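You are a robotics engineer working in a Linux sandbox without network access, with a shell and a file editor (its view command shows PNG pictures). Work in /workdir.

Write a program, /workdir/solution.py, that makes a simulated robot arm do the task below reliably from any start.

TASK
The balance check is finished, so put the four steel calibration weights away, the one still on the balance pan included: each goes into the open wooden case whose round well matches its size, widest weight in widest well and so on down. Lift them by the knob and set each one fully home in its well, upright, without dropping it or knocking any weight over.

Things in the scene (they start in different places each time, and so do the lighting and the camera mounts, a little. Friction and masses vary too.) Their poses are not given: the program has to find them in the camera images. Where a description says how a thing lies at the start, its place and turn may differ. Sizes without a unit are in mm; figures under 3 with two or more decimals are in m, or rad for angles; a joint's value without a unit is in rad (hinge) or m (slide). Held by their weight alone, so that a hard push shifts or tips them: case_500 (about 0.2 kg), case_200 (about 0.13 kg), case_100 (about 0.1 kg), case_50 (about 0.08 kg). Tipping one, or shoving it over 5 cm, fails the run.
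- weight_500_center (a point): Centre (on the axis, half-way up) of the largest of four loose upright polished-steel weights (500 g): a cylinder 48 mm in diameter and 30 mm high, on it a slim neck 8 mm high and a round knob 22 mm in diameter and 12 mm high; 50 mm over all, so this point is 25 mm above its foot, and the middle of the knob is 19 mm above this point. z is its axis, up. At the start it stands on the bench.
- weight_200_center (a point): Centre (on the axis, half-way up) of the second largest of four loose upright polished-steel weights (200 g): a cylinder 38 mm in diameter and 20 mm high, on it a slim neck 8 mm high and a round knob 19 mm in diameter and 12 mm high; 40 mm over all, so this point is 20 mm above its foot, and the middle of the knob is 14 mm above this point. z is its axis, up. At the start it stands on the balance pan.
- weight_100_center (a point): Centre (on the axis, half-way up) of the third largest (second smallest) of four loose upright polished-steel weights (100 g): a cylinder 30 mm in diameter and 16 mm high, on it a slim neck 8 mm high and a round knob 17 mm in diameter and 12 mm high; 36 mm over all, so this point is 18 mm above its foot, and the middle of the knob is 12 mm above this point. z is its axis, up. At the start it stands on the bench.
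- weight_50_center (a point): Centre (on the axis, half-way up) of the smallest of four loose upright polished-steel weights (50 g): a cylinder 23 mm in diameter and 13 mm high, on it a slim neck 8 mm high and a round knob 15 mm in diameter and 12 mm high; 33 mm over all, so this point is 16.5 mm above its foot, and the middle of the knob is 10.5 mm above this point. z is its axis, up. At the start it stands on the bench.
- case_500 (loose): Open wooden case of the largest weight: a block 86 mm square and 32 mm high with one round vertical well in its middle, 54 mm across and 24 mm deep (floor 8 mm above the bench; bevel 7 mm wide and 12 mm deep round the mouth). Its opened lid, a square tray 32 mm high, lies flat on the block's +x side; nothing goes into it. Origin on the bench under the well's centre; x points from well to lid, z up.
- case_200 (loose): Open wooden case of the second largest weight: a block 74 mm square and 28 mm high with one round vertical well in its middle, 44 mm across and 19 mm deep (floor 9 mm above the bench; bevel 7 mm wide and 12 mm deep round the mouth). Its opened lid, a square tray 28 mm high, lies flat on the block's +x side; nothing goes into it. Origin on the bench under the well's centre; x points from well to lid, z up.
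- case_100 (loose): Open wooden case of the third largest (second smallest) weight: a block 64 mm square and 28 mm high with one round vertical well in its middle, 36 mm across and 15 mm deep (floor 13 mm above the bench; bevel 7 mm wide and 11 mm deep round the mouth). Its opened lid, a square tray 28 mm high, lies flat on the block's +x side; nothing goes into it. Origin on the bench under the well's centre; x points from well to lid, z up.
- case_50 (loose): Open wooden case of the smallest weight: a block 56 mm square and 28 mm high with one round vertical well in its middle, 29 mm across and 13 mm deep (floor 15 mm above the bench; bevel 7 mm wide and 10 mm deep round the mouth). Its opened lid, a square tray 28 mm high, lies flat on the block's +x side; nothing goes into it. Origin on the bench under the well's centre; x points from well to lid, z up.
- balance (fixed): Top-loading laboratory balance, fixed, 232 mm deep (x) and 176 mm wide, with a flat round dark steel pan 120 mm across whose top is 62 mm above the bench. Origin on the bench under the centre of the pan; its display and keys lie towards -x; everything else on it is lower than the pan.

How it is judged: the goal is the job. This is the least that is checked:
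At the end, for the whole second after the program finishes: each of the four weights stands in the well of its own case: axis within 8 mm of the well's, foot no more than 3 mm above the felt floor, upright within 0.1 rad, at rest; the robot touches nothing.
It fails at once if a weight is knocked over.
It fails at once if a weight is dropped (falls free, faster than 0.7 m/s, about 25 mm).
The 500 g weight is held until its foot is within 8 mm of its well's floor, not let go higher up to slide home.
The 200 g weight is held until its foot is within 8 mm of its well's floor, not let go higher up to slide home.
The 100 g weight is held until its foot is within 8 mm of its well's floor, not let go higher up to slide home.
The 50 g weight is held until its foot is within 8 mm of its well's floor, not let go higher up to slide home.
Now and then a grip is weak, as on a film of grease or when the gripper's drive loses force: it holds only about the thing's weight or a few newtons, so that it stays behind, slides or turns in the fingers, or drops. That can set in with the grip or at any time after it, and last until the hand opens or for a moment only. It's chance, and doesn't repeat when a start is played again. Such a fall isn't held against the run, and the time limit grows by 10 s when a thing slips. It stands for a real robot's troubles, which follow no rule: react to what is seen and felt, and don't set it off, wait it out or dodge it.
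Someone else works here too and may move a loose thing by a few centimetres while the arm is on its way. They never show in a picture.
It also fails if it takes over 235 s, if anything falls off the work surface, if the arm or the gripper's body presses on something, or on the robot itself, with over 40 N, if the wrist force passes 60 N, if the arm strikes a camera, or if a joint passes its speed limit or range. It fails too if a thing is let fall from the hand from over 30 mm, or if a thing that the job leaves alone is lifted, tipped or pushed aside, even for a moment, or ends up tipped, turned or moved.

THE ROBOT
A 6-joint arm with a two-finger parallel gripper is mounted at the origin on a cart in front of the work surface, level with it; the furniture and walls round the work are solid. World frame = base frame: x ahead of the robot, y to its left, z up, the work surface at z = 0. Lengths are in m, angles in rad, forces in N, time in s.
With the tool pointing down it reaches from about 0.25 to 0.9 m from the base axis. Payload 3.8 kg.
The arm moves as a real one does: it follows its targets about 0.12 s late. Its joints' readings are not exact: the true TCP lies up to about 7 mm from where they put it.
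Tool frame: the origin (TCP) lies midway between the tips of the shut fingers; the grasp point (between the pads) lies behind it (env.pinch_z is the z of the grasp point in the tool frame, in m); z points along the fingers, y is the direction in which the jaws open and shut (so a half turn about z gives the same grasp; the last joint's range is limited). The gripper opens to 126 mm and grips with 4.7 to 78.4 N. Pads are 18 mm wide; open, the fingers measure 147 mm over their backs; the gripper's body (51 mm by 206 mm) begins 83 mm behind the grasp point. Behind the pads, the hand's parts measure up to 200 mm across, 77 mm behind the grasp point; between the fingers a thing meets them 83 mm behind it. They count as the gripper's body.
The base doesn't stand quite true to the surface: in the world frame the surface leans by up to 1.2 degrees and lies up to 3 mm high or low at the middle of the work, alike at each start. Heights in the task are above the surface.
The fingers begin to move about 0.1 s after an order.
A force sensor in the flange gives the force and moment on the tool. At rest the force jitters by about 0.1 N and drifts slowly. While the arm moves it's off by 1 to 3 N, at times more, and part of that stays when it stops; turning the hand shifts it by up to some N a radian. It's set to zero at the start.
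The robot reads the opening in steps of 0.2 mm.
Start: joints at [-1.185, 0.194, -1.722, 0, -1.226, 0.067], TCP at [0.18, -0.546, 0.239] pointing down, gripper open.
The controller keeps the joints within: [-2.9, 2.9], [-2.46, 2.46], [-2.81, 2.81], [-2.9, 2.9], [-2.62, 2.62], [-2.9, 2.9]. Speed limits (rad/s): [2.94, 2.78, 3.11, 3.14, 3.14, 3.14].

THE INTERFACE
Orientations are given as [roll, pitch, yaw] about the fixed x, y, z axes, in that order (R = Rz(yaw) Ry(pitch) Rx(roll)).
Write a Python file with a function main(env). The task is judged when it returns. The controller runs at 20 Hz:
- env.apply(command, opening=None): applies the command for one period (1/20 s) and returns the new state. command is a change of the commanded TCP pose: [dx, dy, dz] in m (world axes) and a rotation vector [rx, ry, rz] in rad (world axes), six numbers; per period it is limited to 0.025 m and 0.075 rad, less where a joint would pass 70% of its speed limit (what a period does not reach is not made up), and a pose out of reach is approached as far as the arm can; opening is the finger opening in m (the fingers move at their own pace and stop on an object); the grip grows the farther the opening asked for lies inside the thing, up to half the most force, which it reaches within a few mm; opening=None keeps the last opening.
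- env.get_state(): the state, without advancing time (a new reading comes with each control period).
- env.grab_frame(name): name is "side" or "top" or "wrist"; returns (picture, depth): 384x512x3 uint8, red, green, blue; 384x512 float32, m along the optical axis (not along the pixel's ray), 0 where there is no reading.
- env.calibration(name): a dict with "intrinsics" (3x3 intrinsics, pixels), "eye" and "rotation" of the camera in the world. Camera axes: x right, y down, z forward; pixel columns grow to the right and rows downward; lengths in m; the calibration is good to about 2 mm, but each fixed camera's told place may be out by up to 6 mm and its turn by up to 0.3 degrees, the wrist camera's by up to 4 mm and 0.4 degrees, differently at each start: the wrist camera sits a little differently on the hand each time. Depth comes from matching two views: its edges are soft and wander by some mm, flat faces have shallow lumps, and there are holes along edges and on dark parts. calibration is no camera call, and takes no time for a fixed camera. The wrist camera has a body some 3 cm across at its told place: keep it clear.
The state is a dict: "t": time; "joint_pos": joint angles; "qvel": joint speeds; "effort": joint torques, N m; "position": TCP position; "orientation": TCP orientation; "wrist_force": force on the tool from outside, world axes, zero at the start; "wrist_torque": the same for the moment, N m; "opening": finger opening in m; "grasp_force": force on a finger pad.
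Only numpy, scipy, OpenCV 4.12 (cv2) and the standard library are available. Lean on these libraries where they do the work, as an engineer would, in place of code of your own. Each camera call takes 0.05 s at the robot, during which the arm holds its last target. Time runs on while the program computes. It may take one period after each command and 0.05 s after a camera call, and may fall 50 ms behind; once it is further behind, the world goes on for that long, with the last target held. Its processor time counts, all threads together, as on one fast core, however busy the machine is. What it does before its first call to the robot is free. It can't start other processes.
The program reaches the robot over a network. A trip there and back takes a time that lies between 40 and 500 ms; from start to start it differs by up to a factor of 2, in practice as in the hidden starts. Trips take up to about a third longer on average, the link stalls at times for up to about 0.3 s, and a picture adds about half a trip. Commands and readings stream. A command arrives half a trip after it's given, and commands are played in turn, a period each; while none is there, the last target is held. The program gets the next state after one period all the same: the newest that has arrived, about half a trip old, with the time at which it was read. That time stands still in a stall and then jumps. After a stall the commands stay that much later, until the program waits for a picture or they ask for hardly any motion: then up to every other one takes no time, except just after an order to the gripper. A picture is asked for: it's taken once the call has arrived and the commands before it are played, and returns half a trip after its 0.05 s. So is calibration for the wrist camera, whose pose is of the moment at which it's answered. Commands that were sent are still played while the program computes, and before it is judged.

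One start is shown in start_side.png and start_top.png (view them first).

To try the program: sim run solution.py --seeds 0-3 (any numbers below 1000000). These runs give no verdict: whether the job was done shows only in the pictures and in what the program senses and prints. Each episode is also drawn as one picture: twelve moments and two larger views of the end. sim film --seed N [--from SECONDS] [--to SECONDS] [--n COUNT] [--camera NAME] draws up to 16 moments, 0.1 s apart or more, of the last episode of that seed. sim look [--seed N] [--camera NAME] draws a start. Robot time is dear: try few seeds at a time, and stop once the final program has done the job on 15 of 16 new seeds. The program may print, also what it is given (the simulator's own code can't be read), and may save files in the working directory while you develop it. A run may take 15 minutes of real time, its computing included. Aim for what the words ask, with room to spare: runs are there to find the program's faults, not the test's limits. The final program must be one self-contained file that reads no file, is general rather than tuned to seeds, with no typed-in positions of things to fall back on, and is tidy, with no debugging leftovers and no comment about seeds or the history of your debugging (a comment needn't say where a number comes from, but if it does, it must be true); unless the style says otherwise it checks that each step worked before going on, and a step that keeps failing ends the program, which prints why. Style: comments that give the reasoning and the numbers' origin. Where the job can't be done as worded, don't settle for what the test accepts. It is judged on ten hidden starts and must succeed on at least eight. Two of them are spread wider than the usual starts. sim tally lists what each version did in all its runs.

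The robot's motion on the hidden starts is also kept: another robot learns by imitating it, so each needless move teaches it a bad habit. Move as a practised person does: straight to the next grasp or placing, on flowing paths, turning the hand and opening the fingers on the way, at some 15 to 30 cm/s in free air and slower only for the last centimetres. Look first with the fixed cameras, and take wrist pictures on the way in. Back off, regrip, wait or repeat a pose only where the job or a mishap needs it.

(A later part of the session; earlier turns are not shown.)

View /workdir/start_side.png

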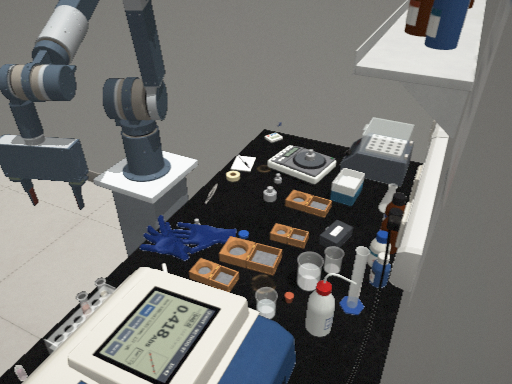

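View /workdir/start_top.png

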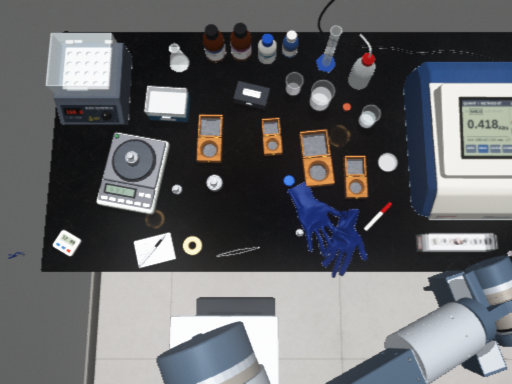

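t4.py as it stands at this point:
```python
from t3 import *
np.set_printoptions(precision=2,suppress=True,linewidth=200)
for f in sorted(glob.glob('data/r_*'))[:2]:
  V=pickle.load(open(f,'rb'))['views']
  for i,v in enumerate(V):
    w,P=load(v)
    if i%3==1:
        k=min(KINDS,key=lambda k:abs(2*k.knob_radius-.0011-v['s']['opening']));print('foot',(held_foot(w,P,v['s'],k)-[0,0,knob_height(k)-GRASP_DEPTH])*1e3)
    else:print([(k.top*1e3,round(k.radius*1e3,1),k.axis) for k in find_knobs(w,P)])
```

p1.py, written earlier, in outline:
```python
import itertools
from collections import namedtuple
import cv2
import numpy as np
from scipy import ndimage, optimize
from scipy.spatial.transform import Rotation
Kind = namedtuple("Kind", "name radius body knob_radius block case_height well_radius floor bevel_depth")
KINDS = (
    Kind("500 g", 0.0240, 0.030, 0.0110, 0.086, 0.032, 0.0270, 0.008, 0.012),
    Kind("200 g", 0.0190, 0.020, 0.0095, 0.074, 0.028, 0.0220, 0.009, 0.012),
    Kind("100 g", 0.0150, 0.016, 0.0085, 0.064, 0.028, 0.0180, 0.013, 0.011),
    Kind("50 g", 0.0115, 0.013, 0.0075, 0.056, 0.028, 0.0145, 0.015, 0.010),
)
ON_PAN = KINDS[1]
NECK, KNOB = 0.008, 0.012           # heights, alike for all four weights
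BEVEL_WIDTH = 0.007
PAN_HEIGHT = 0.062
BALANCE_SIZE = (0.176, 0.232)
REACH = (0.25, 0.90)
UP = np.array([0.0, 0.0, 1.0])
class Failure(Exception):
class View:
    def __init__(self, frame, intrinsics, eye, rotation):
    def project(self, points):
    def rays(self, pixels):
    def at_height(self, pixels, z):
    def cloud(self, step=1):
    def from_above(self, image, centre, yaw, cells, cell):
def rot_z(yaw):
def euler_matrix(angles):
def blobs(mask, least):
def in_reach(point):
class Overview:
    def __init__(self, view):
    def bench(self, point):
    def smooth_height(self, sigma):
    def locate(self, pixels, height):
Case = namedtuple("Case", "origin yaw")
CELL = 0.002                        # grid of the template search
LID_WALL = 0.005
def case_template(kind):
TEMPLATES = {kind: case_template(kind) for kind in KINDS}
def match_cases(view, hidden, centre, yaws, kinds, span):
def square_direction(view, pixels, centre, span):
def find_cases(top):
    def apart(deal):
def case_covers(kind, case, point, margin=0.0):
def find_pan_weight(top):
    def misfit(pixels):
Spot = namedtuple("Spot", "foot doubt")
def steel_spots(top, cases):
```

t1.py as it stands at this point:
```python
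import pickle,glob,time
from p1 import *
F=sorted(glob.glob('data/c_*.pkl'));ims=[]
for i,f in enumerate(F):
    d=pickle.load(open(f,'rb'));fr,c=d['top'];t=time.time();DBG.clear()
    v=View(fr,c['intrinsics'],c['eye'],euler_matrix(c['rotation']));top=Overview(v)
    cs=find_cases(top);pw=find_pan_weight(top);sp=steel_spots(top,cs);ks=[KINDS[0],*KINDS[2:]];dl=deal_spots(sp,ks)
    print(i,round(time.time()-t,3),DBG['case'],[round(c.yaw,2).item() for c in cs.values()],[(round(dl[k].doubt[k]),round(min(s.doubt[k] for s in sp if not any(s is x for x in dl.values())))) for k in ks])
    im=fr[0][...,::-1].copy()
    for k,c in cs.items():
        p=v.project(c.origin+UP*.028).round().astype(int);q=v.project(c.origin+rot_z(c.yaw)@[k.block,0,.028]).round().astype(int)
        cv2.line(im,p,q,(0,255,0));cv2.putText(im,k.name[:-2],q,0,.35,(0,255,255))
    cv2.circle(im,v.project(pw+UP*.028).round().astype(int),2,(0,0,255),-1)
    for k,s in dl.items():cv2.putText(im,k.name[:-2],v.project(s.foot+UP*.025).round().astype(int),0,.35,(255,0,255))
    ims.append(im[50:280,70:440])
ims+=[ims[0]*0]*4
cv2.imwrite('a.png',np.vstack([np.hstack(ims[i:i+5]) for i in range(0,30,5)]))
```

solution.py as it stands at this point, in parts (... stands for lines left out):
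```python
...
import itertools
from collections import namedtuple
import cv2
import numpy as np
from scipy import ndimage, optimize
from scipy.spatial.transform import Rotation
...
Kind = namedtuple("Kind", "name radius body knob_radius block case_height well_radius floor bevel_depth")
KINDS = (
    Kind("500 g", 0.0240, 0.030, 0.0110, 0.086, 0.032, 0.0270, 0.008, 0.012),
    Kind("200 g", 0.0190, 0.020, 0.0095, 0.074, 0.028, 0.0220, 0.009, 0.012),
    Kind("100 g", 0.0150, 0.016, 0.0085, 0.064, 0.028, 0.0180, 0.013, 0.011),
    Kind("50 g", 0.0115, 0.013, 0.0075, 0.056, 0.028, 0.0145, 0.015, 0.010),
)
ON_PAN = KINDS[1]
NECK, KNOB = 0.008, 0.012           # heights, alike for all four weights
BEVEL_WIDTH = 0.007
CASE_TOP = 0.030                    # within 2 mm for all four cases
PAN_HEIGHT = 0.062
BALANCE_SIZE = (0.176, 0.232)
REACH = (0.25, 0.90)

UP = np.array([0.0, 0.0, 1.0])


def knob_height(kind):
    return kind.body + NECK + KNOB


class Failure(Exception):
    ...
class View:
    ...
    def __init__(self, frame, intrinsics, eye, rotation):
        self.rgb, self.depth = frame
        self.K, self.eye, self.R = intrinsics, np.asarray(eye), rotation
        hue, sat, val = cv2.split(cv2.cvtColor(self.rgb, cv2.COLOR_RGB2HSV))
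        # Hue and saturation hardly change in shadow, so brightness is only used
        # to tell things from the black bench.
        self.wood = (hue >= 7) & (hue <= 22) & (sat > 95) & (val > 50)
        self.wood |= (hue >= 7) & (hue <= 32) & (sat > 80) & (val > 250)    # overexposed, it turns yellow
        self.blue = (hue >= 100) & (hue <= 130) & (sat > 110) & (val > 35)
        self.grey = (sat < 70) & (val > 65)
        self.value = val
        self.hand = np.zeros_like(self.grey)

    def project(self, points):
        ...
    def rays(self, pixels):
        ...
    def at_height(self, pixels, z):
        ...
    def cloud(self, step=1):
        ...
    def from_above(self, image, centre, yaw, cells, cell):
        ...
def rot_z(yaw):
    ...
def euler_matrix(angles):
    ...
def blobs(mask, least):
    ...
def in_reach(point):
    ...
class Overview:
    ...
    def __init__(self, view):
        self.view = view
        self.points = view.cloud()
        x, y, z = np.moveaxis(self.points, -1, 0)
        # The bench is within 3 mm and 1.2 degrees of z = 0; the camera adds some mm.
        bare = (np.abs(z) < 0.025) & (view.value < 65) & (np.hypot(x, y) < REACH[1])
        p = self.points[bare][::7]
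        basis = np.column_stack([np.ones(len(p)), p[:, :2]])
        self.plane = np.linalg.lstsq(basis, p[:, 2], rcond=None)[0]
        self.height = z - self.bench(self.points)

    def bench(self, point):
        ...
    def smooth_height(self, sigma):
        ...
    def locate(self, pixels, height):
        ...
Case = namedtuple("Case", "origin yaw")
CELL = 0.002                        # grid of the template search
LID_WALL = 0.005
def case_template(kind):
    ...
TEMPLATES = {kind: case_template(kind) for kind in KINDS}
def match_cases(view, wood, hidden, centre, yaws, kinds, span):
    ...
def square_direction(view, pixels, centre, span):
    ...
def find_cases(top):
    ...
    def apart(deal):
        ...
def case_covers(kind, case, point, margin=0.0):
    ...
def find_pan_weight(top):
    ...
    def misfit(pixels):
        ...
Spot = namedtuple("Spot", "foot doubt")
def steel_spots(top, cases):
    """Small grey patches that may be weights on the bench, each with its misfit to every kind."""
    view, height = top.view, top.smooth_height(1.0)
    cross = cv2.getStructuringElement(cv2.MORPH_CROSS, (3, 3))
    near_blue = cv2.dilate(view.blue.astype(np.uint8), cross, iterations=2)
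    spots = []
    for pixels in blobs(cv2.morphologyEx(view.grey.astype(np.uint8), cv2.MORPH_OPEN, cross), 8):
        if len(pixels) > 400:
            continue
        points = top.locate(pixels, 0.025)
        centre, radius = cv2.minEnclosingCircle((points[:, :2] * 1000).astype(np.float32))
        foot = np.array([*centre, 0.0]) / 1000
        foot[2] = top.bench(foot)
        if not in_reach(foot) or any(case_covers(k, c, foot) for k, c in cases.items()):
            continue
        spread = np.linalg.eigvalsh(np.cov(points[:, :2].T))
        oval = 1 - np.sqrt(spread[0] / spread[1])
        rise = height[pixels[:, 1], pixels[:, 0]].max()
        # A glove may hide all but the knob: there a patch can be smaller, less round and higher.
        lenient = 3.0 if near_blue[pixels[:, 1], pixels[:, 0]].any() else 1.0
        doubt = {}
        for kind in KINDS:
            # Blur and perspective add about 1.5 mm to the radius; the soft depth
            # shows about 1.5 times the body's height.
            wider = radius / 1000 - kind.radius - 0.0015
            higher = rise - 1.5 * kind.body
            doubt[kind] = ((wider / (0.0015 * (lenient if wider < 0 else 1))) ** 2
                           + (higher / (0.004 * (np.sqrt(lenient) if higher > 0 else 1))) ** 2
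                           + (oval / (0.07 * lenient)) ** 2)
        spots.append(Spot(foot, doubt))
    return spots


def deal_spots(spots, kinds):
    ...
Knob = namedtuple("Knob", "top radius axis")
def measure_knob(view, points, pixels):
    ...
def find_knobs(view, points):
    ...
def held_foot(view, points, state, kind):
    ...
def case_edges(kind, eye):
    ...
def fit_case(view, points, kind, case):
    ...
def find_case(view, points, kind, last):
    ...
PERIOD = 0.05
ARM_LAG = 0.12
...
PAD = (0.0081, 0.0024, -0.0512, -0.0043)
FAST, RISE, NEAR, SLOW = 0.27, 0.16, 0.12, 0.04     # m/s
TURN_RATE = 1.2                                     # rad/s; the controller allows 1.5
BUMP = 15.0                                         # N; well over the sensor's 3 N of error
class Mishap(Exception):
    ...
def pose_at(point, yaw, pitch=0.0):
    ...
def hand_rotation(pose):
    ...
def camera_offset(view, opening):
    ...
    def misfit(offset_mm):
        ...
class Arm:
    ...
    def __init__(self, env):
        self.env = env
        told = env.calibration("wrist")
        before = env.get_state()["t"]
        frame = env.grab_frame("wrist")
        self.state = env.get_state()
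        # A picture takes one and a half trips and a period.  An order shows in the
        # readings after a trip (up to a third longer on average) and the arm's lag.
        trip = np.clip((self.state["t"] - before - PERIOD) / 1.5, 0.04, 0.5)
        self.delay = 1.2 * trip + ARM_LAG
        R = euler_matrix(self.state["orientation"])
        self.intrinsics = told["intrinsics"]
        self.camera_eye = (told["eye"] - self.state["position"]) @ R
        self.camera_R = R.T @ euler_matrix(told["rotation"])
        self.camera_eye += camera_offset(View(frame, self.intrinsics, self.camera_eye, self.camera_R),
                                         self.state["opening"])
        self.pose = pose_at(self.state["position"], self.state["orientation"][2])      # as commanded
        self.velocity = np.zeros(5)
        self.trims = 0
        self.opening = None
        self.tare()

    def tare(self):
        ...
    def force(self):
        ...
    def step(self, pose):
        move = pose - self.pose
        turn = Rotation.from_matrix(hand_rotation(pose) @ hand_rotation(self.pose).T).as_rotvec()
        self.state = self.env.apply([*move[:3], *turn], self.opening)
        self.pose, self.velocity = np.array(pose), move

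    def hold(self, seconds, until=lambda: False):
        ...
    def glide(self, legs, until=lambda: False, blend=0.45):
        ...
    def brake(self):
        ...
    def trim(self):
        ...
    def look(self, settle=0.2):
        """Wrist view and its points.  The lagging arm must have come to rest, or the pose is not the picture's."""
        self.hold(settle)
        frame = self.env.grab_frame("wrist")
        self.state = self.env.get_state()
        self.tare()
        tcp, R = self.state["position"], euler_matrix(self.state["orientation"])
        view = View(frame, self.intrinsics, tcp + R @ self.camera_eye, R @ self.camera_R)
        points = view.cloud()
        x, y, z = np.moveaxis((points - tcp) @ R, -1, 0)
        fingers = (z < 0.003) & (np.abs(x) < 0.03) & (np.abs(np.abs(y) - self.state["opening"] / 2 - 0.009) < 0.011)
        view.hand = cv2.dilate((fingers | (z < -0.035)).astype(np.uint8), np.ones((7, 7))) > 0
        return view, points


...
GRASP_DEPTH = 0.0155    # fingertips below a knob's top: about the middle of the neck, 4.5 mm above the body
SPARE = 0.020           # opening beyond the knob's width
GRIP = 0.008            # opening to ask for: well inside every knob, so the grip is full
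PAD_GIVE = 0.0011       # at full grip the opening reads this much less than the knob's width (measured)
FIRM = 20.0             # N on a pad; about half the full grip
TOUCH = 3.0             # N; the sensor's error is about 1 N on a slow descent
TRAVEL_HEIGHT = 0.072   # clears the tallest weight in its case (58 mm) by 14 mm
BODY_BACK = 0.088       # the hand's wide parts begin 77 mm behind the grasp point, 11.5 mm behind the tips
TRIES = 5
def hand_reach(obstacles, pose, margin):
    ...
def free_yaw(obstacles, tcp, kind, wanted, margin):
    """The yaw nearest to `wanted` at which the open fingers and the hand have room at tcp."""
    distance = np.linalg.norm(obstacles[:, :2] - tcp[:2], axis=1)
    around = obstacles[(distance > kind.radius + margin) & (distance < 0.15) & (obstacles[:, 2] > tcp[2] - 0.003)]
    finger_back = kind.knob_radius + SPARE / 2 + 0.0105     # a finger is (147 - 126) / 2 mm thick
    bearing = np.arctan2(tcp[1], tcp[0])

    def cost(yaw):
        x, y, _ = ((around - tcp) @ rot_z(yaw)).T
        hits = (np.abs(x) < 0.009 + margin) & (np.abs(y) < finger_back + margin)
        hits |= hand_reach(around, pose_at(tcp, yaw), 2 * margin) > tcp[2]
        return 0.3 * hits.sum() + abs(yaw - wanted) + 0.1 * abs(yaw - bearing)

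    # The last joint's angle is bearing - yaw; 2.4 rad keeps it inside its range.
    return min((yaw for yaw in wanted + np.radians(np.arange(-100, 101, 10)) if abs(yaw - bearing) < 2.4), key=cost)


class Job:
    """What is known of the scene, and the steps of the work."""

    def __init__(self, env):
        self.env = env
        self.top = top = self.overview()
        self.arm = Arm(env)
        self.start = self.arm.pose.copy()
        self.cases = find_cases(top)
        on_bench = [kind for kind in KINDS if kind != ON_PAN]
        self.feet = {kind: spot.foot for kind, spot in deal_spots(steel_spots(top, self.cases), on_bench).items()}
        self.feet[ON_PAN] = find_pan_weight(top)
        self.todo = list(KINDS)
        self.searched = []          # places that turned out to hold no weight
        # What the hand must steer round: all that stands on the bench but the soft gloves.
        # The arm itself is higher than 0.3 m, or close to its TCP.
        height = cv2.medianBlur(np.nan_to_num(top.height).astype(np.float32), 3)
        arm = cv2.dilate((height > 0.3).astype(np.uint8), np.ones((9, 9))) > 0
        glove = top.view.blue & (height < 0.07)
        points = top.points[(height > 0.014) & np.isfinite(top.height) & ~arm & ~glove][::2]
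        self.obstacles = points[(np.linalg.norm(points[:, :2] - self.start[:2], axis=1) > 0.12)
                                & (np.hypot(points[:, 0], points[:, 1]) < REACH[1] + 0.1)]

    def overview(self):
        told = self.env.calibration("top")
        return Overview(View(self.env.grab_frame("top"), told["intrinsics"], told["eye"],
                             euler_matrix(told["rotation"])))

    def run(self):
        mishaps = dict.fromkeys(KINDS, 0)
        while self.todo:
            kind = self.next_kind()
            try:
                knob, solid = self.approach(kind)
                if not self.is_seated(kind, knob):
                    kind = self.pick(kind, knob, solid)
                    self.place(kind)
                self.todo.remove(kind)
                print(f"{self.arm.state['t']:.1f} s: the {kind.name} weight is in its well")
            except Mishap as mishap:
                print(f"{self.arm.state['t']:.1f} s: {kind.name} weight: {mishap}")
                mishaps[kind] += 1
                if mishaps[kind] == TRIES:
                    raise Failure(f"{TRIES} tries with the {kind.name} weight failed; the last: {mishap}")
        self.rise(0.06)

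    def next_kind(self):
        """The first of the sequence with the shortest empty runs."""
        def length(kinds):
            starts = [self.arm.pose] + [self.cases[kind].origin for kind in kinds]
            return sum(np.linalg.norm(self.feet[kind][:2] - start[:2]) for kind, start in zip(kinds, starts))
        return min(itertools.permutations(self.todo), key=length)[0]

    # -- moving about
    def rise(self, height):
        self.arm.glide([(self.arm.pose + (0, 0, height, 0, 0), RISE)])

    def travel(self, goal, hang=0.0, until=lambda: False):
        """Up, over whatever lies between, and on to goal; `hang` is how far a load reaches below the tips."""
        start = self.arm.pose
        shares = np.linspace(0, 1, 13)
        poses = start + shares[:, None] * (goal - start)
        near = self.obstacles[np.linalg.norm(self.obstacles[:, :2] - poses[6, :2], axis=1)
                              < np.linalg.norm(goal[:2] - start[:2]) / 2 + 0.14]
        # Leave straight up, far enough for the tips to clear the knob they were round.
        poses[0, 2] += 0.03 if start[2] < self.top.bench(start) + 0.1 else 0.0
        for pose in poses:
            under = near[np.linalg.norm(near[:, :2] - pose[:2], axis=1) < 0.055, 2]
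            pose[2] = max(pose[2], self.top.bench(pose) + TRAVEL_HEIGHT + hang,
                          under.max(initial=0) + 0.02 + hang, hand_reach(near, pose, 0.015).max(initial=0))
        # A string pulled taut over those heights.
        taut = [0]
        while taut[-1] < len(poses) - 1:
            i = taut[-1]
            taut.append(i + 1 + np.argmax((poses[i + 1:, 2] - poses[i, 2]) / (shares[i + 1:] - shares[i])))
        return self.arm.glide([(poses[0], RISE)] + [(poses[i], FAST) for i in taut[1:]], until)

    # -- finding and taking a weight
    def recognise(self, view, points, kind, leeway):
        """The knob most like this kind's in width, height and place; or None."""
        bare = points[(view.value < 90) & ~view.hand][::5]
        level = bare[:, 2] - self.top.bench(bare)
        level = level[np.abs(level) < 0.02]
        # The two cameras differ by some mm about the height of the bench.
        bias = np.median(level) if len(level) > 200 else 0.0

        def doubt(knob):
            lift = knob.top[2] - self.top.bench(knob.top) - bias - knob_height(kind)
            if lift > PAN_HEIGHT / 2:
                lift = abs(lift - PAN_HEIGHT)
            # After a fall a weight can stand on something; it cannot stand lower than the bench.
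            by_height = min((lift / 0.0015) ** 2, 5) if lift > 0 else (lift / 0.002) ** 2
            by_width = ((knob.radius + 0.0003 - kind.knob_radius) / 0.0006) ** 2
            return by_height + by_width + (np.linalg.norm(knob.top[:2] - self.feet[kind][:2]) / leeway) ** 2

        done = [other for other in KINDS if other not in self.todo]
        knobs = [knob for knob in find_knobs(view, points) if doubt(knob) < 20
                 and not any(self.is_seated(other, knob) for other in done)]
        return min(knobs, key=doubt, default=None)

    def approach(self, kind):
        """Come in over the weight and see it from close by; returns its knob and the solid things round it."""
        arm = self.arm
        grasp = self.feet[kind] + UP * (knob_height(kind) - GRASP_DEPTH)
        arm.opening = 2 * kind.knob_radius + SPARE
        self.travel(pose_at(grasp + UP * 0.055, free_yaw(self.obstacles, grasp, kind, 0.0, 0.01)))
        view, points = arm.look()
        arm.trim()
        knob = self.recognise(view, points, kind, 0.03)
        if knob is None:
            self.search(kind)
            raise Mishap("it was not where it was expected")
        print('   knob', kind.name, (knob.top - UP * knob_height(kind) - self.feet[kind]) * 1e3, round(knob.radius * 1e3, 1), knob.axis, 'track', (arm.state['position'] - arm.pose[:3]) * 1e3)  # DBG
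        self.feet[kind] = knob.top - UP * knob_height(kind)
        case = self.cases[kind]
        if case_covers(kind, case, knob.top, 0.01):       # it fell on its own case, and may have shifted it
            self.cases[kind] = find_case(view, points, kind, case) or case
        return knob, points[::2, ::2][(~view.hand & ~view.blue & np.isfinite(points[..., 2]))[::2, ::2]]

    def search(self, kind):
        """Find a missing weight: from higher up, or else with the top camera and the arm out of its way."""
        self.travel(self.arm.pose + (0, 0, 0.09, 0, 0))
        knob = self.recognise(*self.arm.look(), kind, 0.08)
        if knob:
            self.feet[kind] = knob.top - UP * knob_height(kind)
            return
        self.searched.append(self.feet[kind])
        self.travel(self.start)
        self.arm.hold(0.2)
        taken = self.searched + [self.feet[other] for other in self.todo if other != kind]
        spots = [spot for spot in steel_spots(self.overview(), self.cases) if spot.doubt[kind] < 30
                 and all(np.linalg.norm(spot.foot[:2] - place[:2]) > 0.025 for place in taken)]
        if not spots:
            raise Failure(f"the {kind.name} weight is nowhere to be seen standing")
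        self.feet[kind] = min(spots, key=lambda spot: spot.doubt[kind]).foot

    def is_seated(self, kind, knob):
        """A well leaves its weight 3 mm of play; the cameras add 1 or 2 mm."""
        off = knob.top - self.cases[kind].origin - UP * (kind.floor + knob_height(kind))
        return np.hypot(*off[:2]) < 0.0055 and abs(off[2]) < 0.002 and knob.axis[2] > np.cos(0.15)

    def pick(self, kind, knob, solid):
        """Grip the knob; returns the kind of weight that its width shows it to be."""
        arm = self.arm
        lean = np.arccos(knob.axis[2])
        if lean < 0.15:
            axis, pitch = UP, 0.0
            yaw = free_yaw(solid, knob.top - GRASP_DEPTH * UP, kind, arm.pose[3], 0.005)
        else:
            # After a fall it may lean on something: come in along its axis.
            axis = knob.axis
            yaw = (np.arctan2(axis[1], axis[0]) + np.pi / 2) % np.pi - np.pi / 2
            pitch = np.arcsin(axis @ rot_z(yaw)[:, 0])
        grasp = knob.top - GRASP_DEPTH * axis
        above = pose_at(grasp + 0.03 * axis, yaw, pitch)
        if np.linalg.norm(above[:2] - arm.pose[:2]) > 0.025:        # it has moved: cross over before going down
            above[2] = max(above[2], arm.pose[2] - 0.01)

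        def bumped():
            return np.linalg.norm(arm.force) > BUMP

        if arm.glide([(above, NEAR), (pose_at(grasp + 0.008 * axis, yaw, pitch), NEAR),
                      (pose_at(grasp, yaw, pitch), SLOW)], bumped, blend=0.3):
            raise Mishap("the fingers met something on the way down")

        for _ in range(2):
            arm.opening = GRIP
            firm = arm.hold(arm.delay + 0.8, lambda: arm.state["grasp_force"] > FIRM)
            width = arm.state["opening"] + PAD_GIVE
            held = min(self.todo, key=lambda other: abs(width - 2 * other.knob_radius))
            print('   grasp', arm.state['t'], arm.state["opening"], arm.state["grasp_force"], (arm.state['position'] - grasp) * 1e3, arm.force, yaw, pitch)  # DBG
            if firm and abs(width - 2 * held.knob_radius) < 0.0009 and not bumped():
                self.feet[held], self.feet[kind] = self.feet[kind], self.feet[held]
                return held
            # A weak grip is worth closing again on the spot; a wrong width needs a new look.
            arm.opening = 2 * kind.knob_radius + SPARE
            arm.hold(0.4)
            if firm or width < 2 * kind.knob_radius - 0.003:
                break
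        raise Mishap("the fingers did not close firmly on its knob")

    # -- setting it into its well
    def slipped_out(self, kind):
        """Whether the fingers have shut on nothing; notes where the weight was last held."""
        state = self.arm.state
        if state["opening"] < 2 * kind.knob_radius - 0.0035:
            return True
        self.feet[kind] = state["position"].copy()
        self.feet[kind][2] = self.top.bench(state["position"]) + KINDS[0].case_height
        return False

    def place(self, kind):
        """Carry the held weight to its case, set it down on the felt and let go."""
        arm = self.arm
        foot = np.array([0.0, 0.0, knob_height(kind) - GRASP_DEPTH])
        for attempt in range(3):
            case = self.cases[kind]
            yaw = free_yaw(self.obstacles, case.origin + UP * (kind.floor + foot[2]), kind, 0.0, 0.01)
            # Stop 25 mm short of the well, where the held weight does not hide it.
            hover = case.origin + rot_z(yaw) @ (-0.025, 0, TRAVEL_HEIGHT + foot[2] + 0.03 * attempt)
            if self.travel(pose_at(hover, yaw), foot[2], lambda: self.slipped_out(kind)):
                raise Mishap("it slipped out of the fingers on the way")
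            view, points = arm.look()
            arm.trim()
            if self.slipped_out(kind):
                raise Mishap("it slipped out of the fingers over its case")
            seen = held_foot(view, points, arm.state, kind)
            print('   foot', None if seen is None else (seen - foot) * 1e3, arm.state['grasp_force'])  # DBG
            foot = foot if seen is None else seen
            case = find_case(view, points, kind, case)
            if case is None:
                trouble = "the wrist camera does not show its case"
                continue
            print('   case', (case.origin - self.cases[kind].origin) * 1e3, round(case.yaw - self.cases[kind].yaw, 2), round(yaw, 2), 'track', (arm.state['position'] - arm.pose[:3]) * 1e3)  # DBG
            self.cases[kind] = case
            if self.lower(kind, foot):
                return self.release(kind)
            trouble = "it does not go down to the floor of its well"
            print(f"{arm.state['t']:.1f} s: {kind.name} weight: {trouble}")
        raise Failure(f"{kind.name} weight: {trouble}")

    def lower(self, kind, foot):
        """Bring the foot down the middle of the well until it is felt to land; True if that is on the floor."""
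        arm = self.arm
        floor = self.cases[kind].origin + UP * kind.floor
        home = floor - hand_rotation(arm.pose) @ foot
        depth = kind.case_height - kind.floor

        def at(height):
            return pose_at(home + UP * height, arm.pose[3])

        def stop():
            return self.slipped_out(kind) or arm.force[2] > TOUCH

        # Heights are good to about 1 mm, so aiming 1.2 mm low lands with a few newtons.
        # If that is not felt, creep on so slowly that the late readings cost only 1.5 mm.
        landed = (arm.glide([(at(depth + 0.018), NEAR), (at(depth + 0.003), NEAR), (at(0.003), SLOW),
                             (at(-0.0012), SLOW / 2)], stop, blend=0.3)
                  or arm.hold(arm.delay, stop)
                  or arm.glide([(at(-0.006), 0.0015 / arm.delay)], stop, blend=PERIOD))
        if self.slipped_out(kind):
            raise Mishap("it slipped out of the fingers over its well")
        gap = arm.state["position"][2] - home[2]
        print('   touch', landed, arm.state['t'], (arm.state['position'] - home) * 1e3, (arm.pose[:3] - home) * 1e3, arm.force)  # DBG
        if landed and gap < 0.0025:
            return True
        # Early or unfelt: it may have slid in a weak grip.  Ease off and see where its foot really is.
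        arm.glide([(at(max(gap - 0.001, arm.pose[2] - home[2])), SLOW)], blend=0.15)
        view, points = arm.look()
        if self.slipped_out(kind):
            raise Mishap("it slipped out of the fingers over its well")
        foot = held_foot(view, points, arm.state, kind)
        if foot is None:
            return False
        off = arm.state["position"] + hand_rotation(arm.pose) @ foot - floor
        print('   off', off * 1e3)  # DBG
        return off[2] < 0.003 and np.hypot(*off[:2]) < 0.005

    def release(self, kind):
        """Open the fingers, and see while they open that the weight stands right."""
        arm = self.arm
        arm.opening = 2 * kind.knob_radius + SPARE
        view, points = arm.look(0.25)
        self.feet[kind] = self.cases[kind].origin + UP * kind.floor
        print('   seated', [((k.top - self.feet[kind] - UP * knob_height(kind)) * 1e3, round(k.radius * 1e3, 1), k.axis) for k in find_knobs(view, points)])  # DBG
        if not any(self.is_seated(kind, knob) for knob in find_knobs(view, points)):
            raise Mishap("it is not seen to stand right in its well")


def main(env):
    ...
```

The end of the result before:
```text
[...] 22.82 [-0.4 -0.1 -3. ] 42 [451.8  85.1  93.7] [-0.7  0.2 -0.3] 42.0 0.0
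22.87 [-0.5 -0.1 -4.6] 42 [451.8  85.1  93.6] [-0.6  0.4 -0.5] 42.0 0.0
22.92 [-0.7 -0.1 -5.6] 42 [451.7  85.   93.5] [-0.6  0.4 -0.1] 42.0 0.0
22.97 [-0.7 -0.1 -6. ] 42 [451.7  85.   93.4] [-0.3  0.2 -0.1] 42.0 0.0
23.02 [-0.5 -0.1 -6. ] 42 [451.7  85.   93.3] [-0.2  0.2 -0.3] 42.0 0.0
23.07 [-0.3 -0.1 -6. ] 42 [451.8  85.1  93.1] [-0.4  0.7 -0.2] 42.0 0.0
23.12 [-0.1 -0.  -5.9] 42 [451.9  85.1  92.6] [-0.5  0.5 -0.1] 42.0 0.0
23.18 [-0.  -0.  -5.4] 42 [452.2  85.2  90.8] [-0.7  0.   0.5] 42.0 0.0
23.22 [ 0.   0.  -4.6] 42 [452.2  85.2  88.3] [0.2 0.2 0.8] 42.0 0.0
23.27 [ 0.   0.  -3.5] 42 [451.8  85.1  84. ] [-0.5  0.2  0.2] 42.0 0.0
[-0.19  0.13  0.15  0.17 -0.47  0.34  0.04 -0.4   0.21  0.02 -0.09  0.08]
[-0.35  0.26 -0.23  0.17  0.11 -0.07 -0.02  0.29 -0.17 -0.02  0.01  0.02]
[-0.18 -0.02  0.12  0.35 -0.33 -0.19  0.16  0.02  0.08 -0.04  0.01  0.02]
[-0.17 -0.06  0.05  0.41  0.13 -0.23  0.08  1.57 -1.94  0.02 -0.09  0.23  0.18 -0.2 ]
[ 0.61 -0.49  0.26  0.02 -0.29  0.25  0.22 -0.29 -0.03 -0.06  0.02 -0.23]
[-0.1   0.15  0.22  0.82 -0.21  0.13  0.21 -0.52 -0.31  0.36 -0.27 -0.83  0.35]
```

```bash
cd /workdir; python3 - <<'E'
s=open('solution.py').read()
def rep(a,b):
    global s
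    assert s.count(a)==1,(a,s.count(a));s=s.replace(a,b)
rep("""        self.grey = (sat < 70) & (val > 65)
""","""        self.grey = sat < 80
""")
rep("cv2.morphologyEx(view.grey.astype(np.uint8), cv2.MORPH_OPEN, cross)","cv2.morphologyEx(bright.astype(np.uint8), cv2.MORPH_OPEN, cross)")
rep("    spots = []\n","    bright = view.grey & (view.value > BENCH_VALUE)\n    spots = []\n")
rep("(view.value < 65)","(view.value < BENCH_VALUE)")
rep("REACH = (0.25, 0.90)\n","REACH = (0.25, 0.90)\n\nBENCH_VALUE = 65                    # the black bench is darker than this to the top camera, even in glare\n")
rep("""        self.trims = 0
""","""        self.trims = 0
        self.stalled = 0.0
""")
rep("""        self.state = self.env.apply([*move[:3], *turn], self.opening)
""","""        before = self.state["t"]
        self.state = self.env.apply([*move[:3], *turn], self.opening)
        self.stalled += PERIOD * (self.state["t"] == before)
""")
rep("""        self.hold(settle)
        frame = self.env.grab_frame("wrist")
""","""        # After a stall the link catches up by skipping idle commands, so send more of them.
        self.hold(settle + min(self.stalled, 0.3))
        self.stalled = 0.0
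        frame = self.env.grab_frame("wrist")
""")
rep("""        self.obstacles = points[(np.linalg.norm(points[:, :2] - self.start[:2], axis=1) > 0.12)
                                & (np.hypot(points[:, 0], points[:, 1]) < REACH[1] + 0.1)]
""","""        points = points[(np.linalg.norm(points[:, :2] - self.start[:2], axis=1) > 0.12)
                        & (np.hypot(points[:, 0], points[:, 1]) < REACH[1] + 0.1)]
        # The weights will move, so they are left out here and added where they are known to be.
        for kind, foot in self.feet.items():
            points = points[(np.linalg.norm(points[:, :2] - foot[:2], axis=1) > kind.radius + 0.012)
                            | (points[:, 2] < foot[2] + 0.005)]
        self.fixtures = points
        self.obstacles = points

    def map_obstacles(self, but):
        \"\"\"The fixtures, and the weights other than the one in hand.\"\"\"
        angles = np.linspace(0, 2 * np.pi, 12, endpoint=False)
        ring = np.column_stack([np.cos(angles), np.sin(angles), np.zeros(12)])
        weights = [self.feet[kind] + ring * radius + UP * height for kind in KINDS if kind != but
                   for radius, height in ((kind.radius, kind.body), (kind.knob_radius, knob_height(kind)))]
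        self.obstacles = np.vstack([self.fixtures, *weights])
""")
rep("""            kind = self.next_kind()
""","""            kind = self.next_kind()
            self.map_obstacles(but=kind)
""")
rep("""        return self.arm.glide([(poses[0], RISE)] + [(poses[i], FAST) for i in taut[1:]], until)
""","""        # Slow down for the last 2 cm, so that the arm has settled when its picture is taken.
        last = poses[taut[-2]] - poses[-1]
        slowing = poses[-1] + last * min(0.5, 0.02 / max(np.linalg.norm(last[:3]), 1e-6))
        legs = [(poses[i], FAST) for i in taut[1:-1]]
        return self.arm.glide([(poses[0], RISE), *legs, (slowing, FAST), (poses[-1], NEAR)], until)
""")
rep("""        done = [other for other in KINDS if other not in self.todo]
        knobs = [knob for knob in find_knobs(view, points) if doubt(knob) < 20
""","""        def in_full_view(knob):
            col, row = np.round(view.project(knob.top)).astype(int)
            reach = int((kind.knob_radius + 0.001) * view.K[0, 0] / np.linalg.norm(knob.top - view.eye))
            window = view.hand[max(row - reach, 0):row + reach, max(col - reach, 0):col + reach]
            return window.size == (2 * reach) ** 2 and not window.any()

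        done = [other for other in KINDS if other not in self.todo]
        knobs = [knob for knob in find_knobs(view, points) if doubt(knob) < 20 and in_full_view(knob)
""")
rep("""        self.travel(pose_at(grasp + UP * 0.055, free_yaw(self.obstacles, grasp, kind, 0.0, 0.01)))
""","""        yaw = free_yaw(self.obstacles, grasp, kind, 0.0, 0.01)
        # Stop 2 cm short, so that the fingers do not hide a weight that has been moved.
        self.travel(pose_at(grasp + rot_z(yaw) @ (-0.02, 0, 0.06), yaw))
""")
rep("if lean < 0.15:","if kind not in self.fallen or lean < 0.15:")
rep("        self.searched = []  ","        self.fallen = set()         # weights that may no longer stand level\n        self.searched = []  ")
rep("""        if np.linalg.norm(above[:2] - arm.pose[:2]) > 0.025:        # it has moved: cross over before going down
            above[2] = max(above[2], arm.pose[2] - 0.01)
""","""        if np.linalg.norm(above[:2] - arm.pose[:2]) > 0.04:         # it has moved: cross over before going down
            above[2] = max(above[2], arm.pose[2] - 0.01)
""")
rep("""            if firm and abs(width""","""            arm.trim()
            if firm and abs(width""")
i=s.index("    def slipped_out");j=s.index("    def place(")
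s=s[:i]+'''    def slipped_out(self, kind):
        """Whether the fingers have shut on nothing.  Until then, keeps track of where the weight would land."""
        state = self.arm.state
        if state["opening"] < 2 * kind.knob_radius - 0.0035:
            self.fallen.add(kind)
            return True
        tcp = state["position"]
        if np.linalg.norm(tcp[:2] - self.feet[kind][:2]) > 0.015:
            under = self.fixtures[np.linalg.norm(self.fixtures[:, :2] - tcp[:2], axis=1) < 0.03, 2]
            self.feet[kind] = np.array([*tcp[:2], under.max(initial=self.top.bench(tcp) + 0.015)])
        return False

'''+s[j:]
rep("""        # Heights are good to about 1 mm, so aiming 1.2 mm low lands with a few newtons.
        # If that is not felt, creep on so slowly that the late readings cost only 1.5 mm.
""","""        # Heights are good to about half a millimetre and the arm is stiff (up to 15 N/mm), so aim
        # that much low.  If nothing is felt, creep on so slowly that the late readings cost only 1 mm.
        # In a weak grip the knob would slide before anything is felt.
""")
rep("(at(-0.0012), SLOW / 2)","(at(-0.0005), SLOW / 2)")
rep("or arm.glide([(at(-0.006), 0.0015 / arm.delay)], stop, blend=PERIOD))","""or arm.state["grasp_force"] > FIRM and arm.glide([(at(-0.005), 0.001 / arm.delay)], stop, blend=PERIOD))""")
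rep("""            raise Mishap("it is not seen to stand right in its well")""","""            self.fallen.add(kind)
            raise Mishap("it is not seen to stand right in its well")""")
open('solution.py','w').write(s)
E
python3 t4.py | head -12; sed -i 's/from p1 import/from solution import/; s/;DBG.clear()//; s/DBG\[.case.\],//' t1.py; python3 t1.py | cut -c1-100
rm pics/look_*; for s in $(seq 200 299); do sim look --seed $s --camera top | sed "s/^/$s /"; done > looks.txt
python3 -c "
import cv2,numpy as np
I=[]
for l in open('looks.txt'):
    s,_,f=l.split();i=cv2.resize(cv2.imread(f)[150:270,265:385],None,fx=1.7,fy=1.7,interpolation=2);cv2.putText(i,s,(2,195),0,.5,(0,255,0));I.append(i)
cv2.imwrite('a.png',np.vstack([np.hstack(I[i:i+10]) for i in range(0,100,10)]))"
```

View /workdir/a.png

```text
[(array([566.38, -27.31,  39.04]), np.float64(7.9), array([-0.01, -0.01,  1.  ])), (array([525.25,  58.47,  36.  ]), np.float64(7.1), array([ 0.02, -0.01,  1.  ])), (array([493.67, -30.59,  52.89]), np.float64(10.7), array([ 0.02, -0.02,  1.  ])), (array([417.43,  98.1 ,  21.12]), np.float64(12.0), array([ 0.05, -0.01,  1.  ]))]
foot [-1.55  0.    1.  ]
[(array([565.64, -28.87,  39.46]), np.float64(7.7), array([ 0.04, -0.04,  1.  ])), (array([ 544.93, -162.66,   61.42]), np.float64(10.5), array([-0.01, -0.01,  1.  ])), (array([ 502.98, -301.75,   12.58]), np.float64(6.3), array([ 0.21, -0.29,  0.93]))]
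[(array([565.7 , -27.86,  38.97]), np.float64(8.2), array([ 0.02, -0.04,  1.  ])), (array([ 547.47, -144.84,   60.45]), np.float64(8.1), array([0.07, 0.08, 0.99])), (array([524.73,  58.5 ,  35.9 ]), np.float64(6.9), array([ 0.06, -0.05,  1.  ]))]
foot [0.15 0.   1.41]
[(array([ 663.27, -282.28,   52.74]), np.float64(8.1), array([0.02, 0.01, 1.  ]))]
[(array([692.69, 332.77,  51.52]), np.float64(5.9), array([0.54, 0.02, 0.84])), (array([605.28, 266.81, 104.07]), np.float64(9.4), array([-0.  , -0.04,  1.  ]))]
foot [-0.42  0.    1.13]
[(array([712.9 ,  53.11,  51.2 ]), np.float64(9.1), array([ 0.03, -0.  ,  1.  ]))]
[(array([524.29,  59.32,  35.6 ]), np.float64(6.8), array([ 0.  , -0.03,  1.  ]))]
foot [-0.23  0.    1.23]
[(array([ 453.97, -472.34,   53.5 ]), np.float64(7.2), array([ 0.06, -0.01,  1.  ]))]
0 0.071 [0.02, 0.04, -0.09, -0.0] [(1, 57), (0, 91), (1, 95)]
1 0.068 [0.05, 0.12, 0.06, -0.01] [(2, 56), (1, 79), (3, 73)]
2 0.069 [0.1, -0.11, 0.04, -0.04] [(2, 54), (2, 90), (1, 91)]
3 0.073 [-0.05, -0.1, 0.04, -0.0] [(1, 56), (2, 86), (1, 63)]
4 0.087 [-0.02, -0.06, 0.03, 0.03] [(1, 54), (0, 87), (1, 80)]
5 0.067 [0.03, 0.08, -0.0, 0.07] [(1, 64), (1, 91), (0, 89)]
6 0.063 [0.06, -0.08, -0.03, 0.11] [(1, 61), (1, 100), (1, 89)]
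7 0.062 [-0.12, 0.04, -0.12, -0.04] [(2, 51), (0, 81), (1, 56)]
8 0.066 [-0.11, 0.02, -0.09, -0.01] [(1, 55), (2, 86), (1, 57)]
9 0.066 [0.02, -0.05, 0.11, 0.05] [(1, 55), (3, 7), (1, 4)]
10 0.071 [0.0, -0.04, 0.07, -0.06] [(3, 60), (1, 93), (2, 83)]
11 0.06 [0.03, -0.08, 0.09, -0.08] [(1, 53), (1, 83), (1, 129)]
12 0.061 [0.1, -0.02, -0.06, -0.1] [(2, 57), (0, 95), (2, 65)]
13 0.056 [-0.07, -0.12, -0.08, -0.09] [(2, 59), (1, 84), (1, 89)]
14 0.064 [-0.05, -0.03, 0.03, -0.04] [(1, 11), (0, 11), (1, 11)]
15 0.068 [-0.11, 0.09, -0.07, 0.07] [(3, 53), (1, 85), (1, 131)]
16 0.062 [0.05, -0.04, -0.09, 0.11] [(2, 52), (2, 88), (1, 66)]
17 0.061 [-0.02, 0.05, -0.11, -0.03] [(1, 56), (3, 85), (1, 52)]
18 0.062 [0.1, -0.06, 0.08, -0.1] [(1, 53), (2, 69), (3, 40)]
19 0.064 [-0.11, -0.1, 0.04, 0.07] [(0, 70), (1, 91), (2, 62)]
20 0.061 [0.1, 0.06, 0.07, -0.02] [(1, 28), (3, 10), (1, 9)]
21 0.061 [-0.0, -0.13, -0.01, 0.11] [(4, 65), (1, 56), (3, 50)]
22 0.063 [0.09, 0.04, -0.07, 0.07] [(1, 44), (0, 76), (1, 57)]
23 0.064 [0.06, -0.06, -0.01, -0.01] [(0, 57), (2, 73), (0, 90)]
24 0.06 [0.01, 0.1, 0.04, 0.11] [(1, 49), (4, 7), (2, 4)]
25 0.066 [0.04, 0.13, 0.07, -0.04] [(1, 54), (2, 38), (0, 58)]
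```

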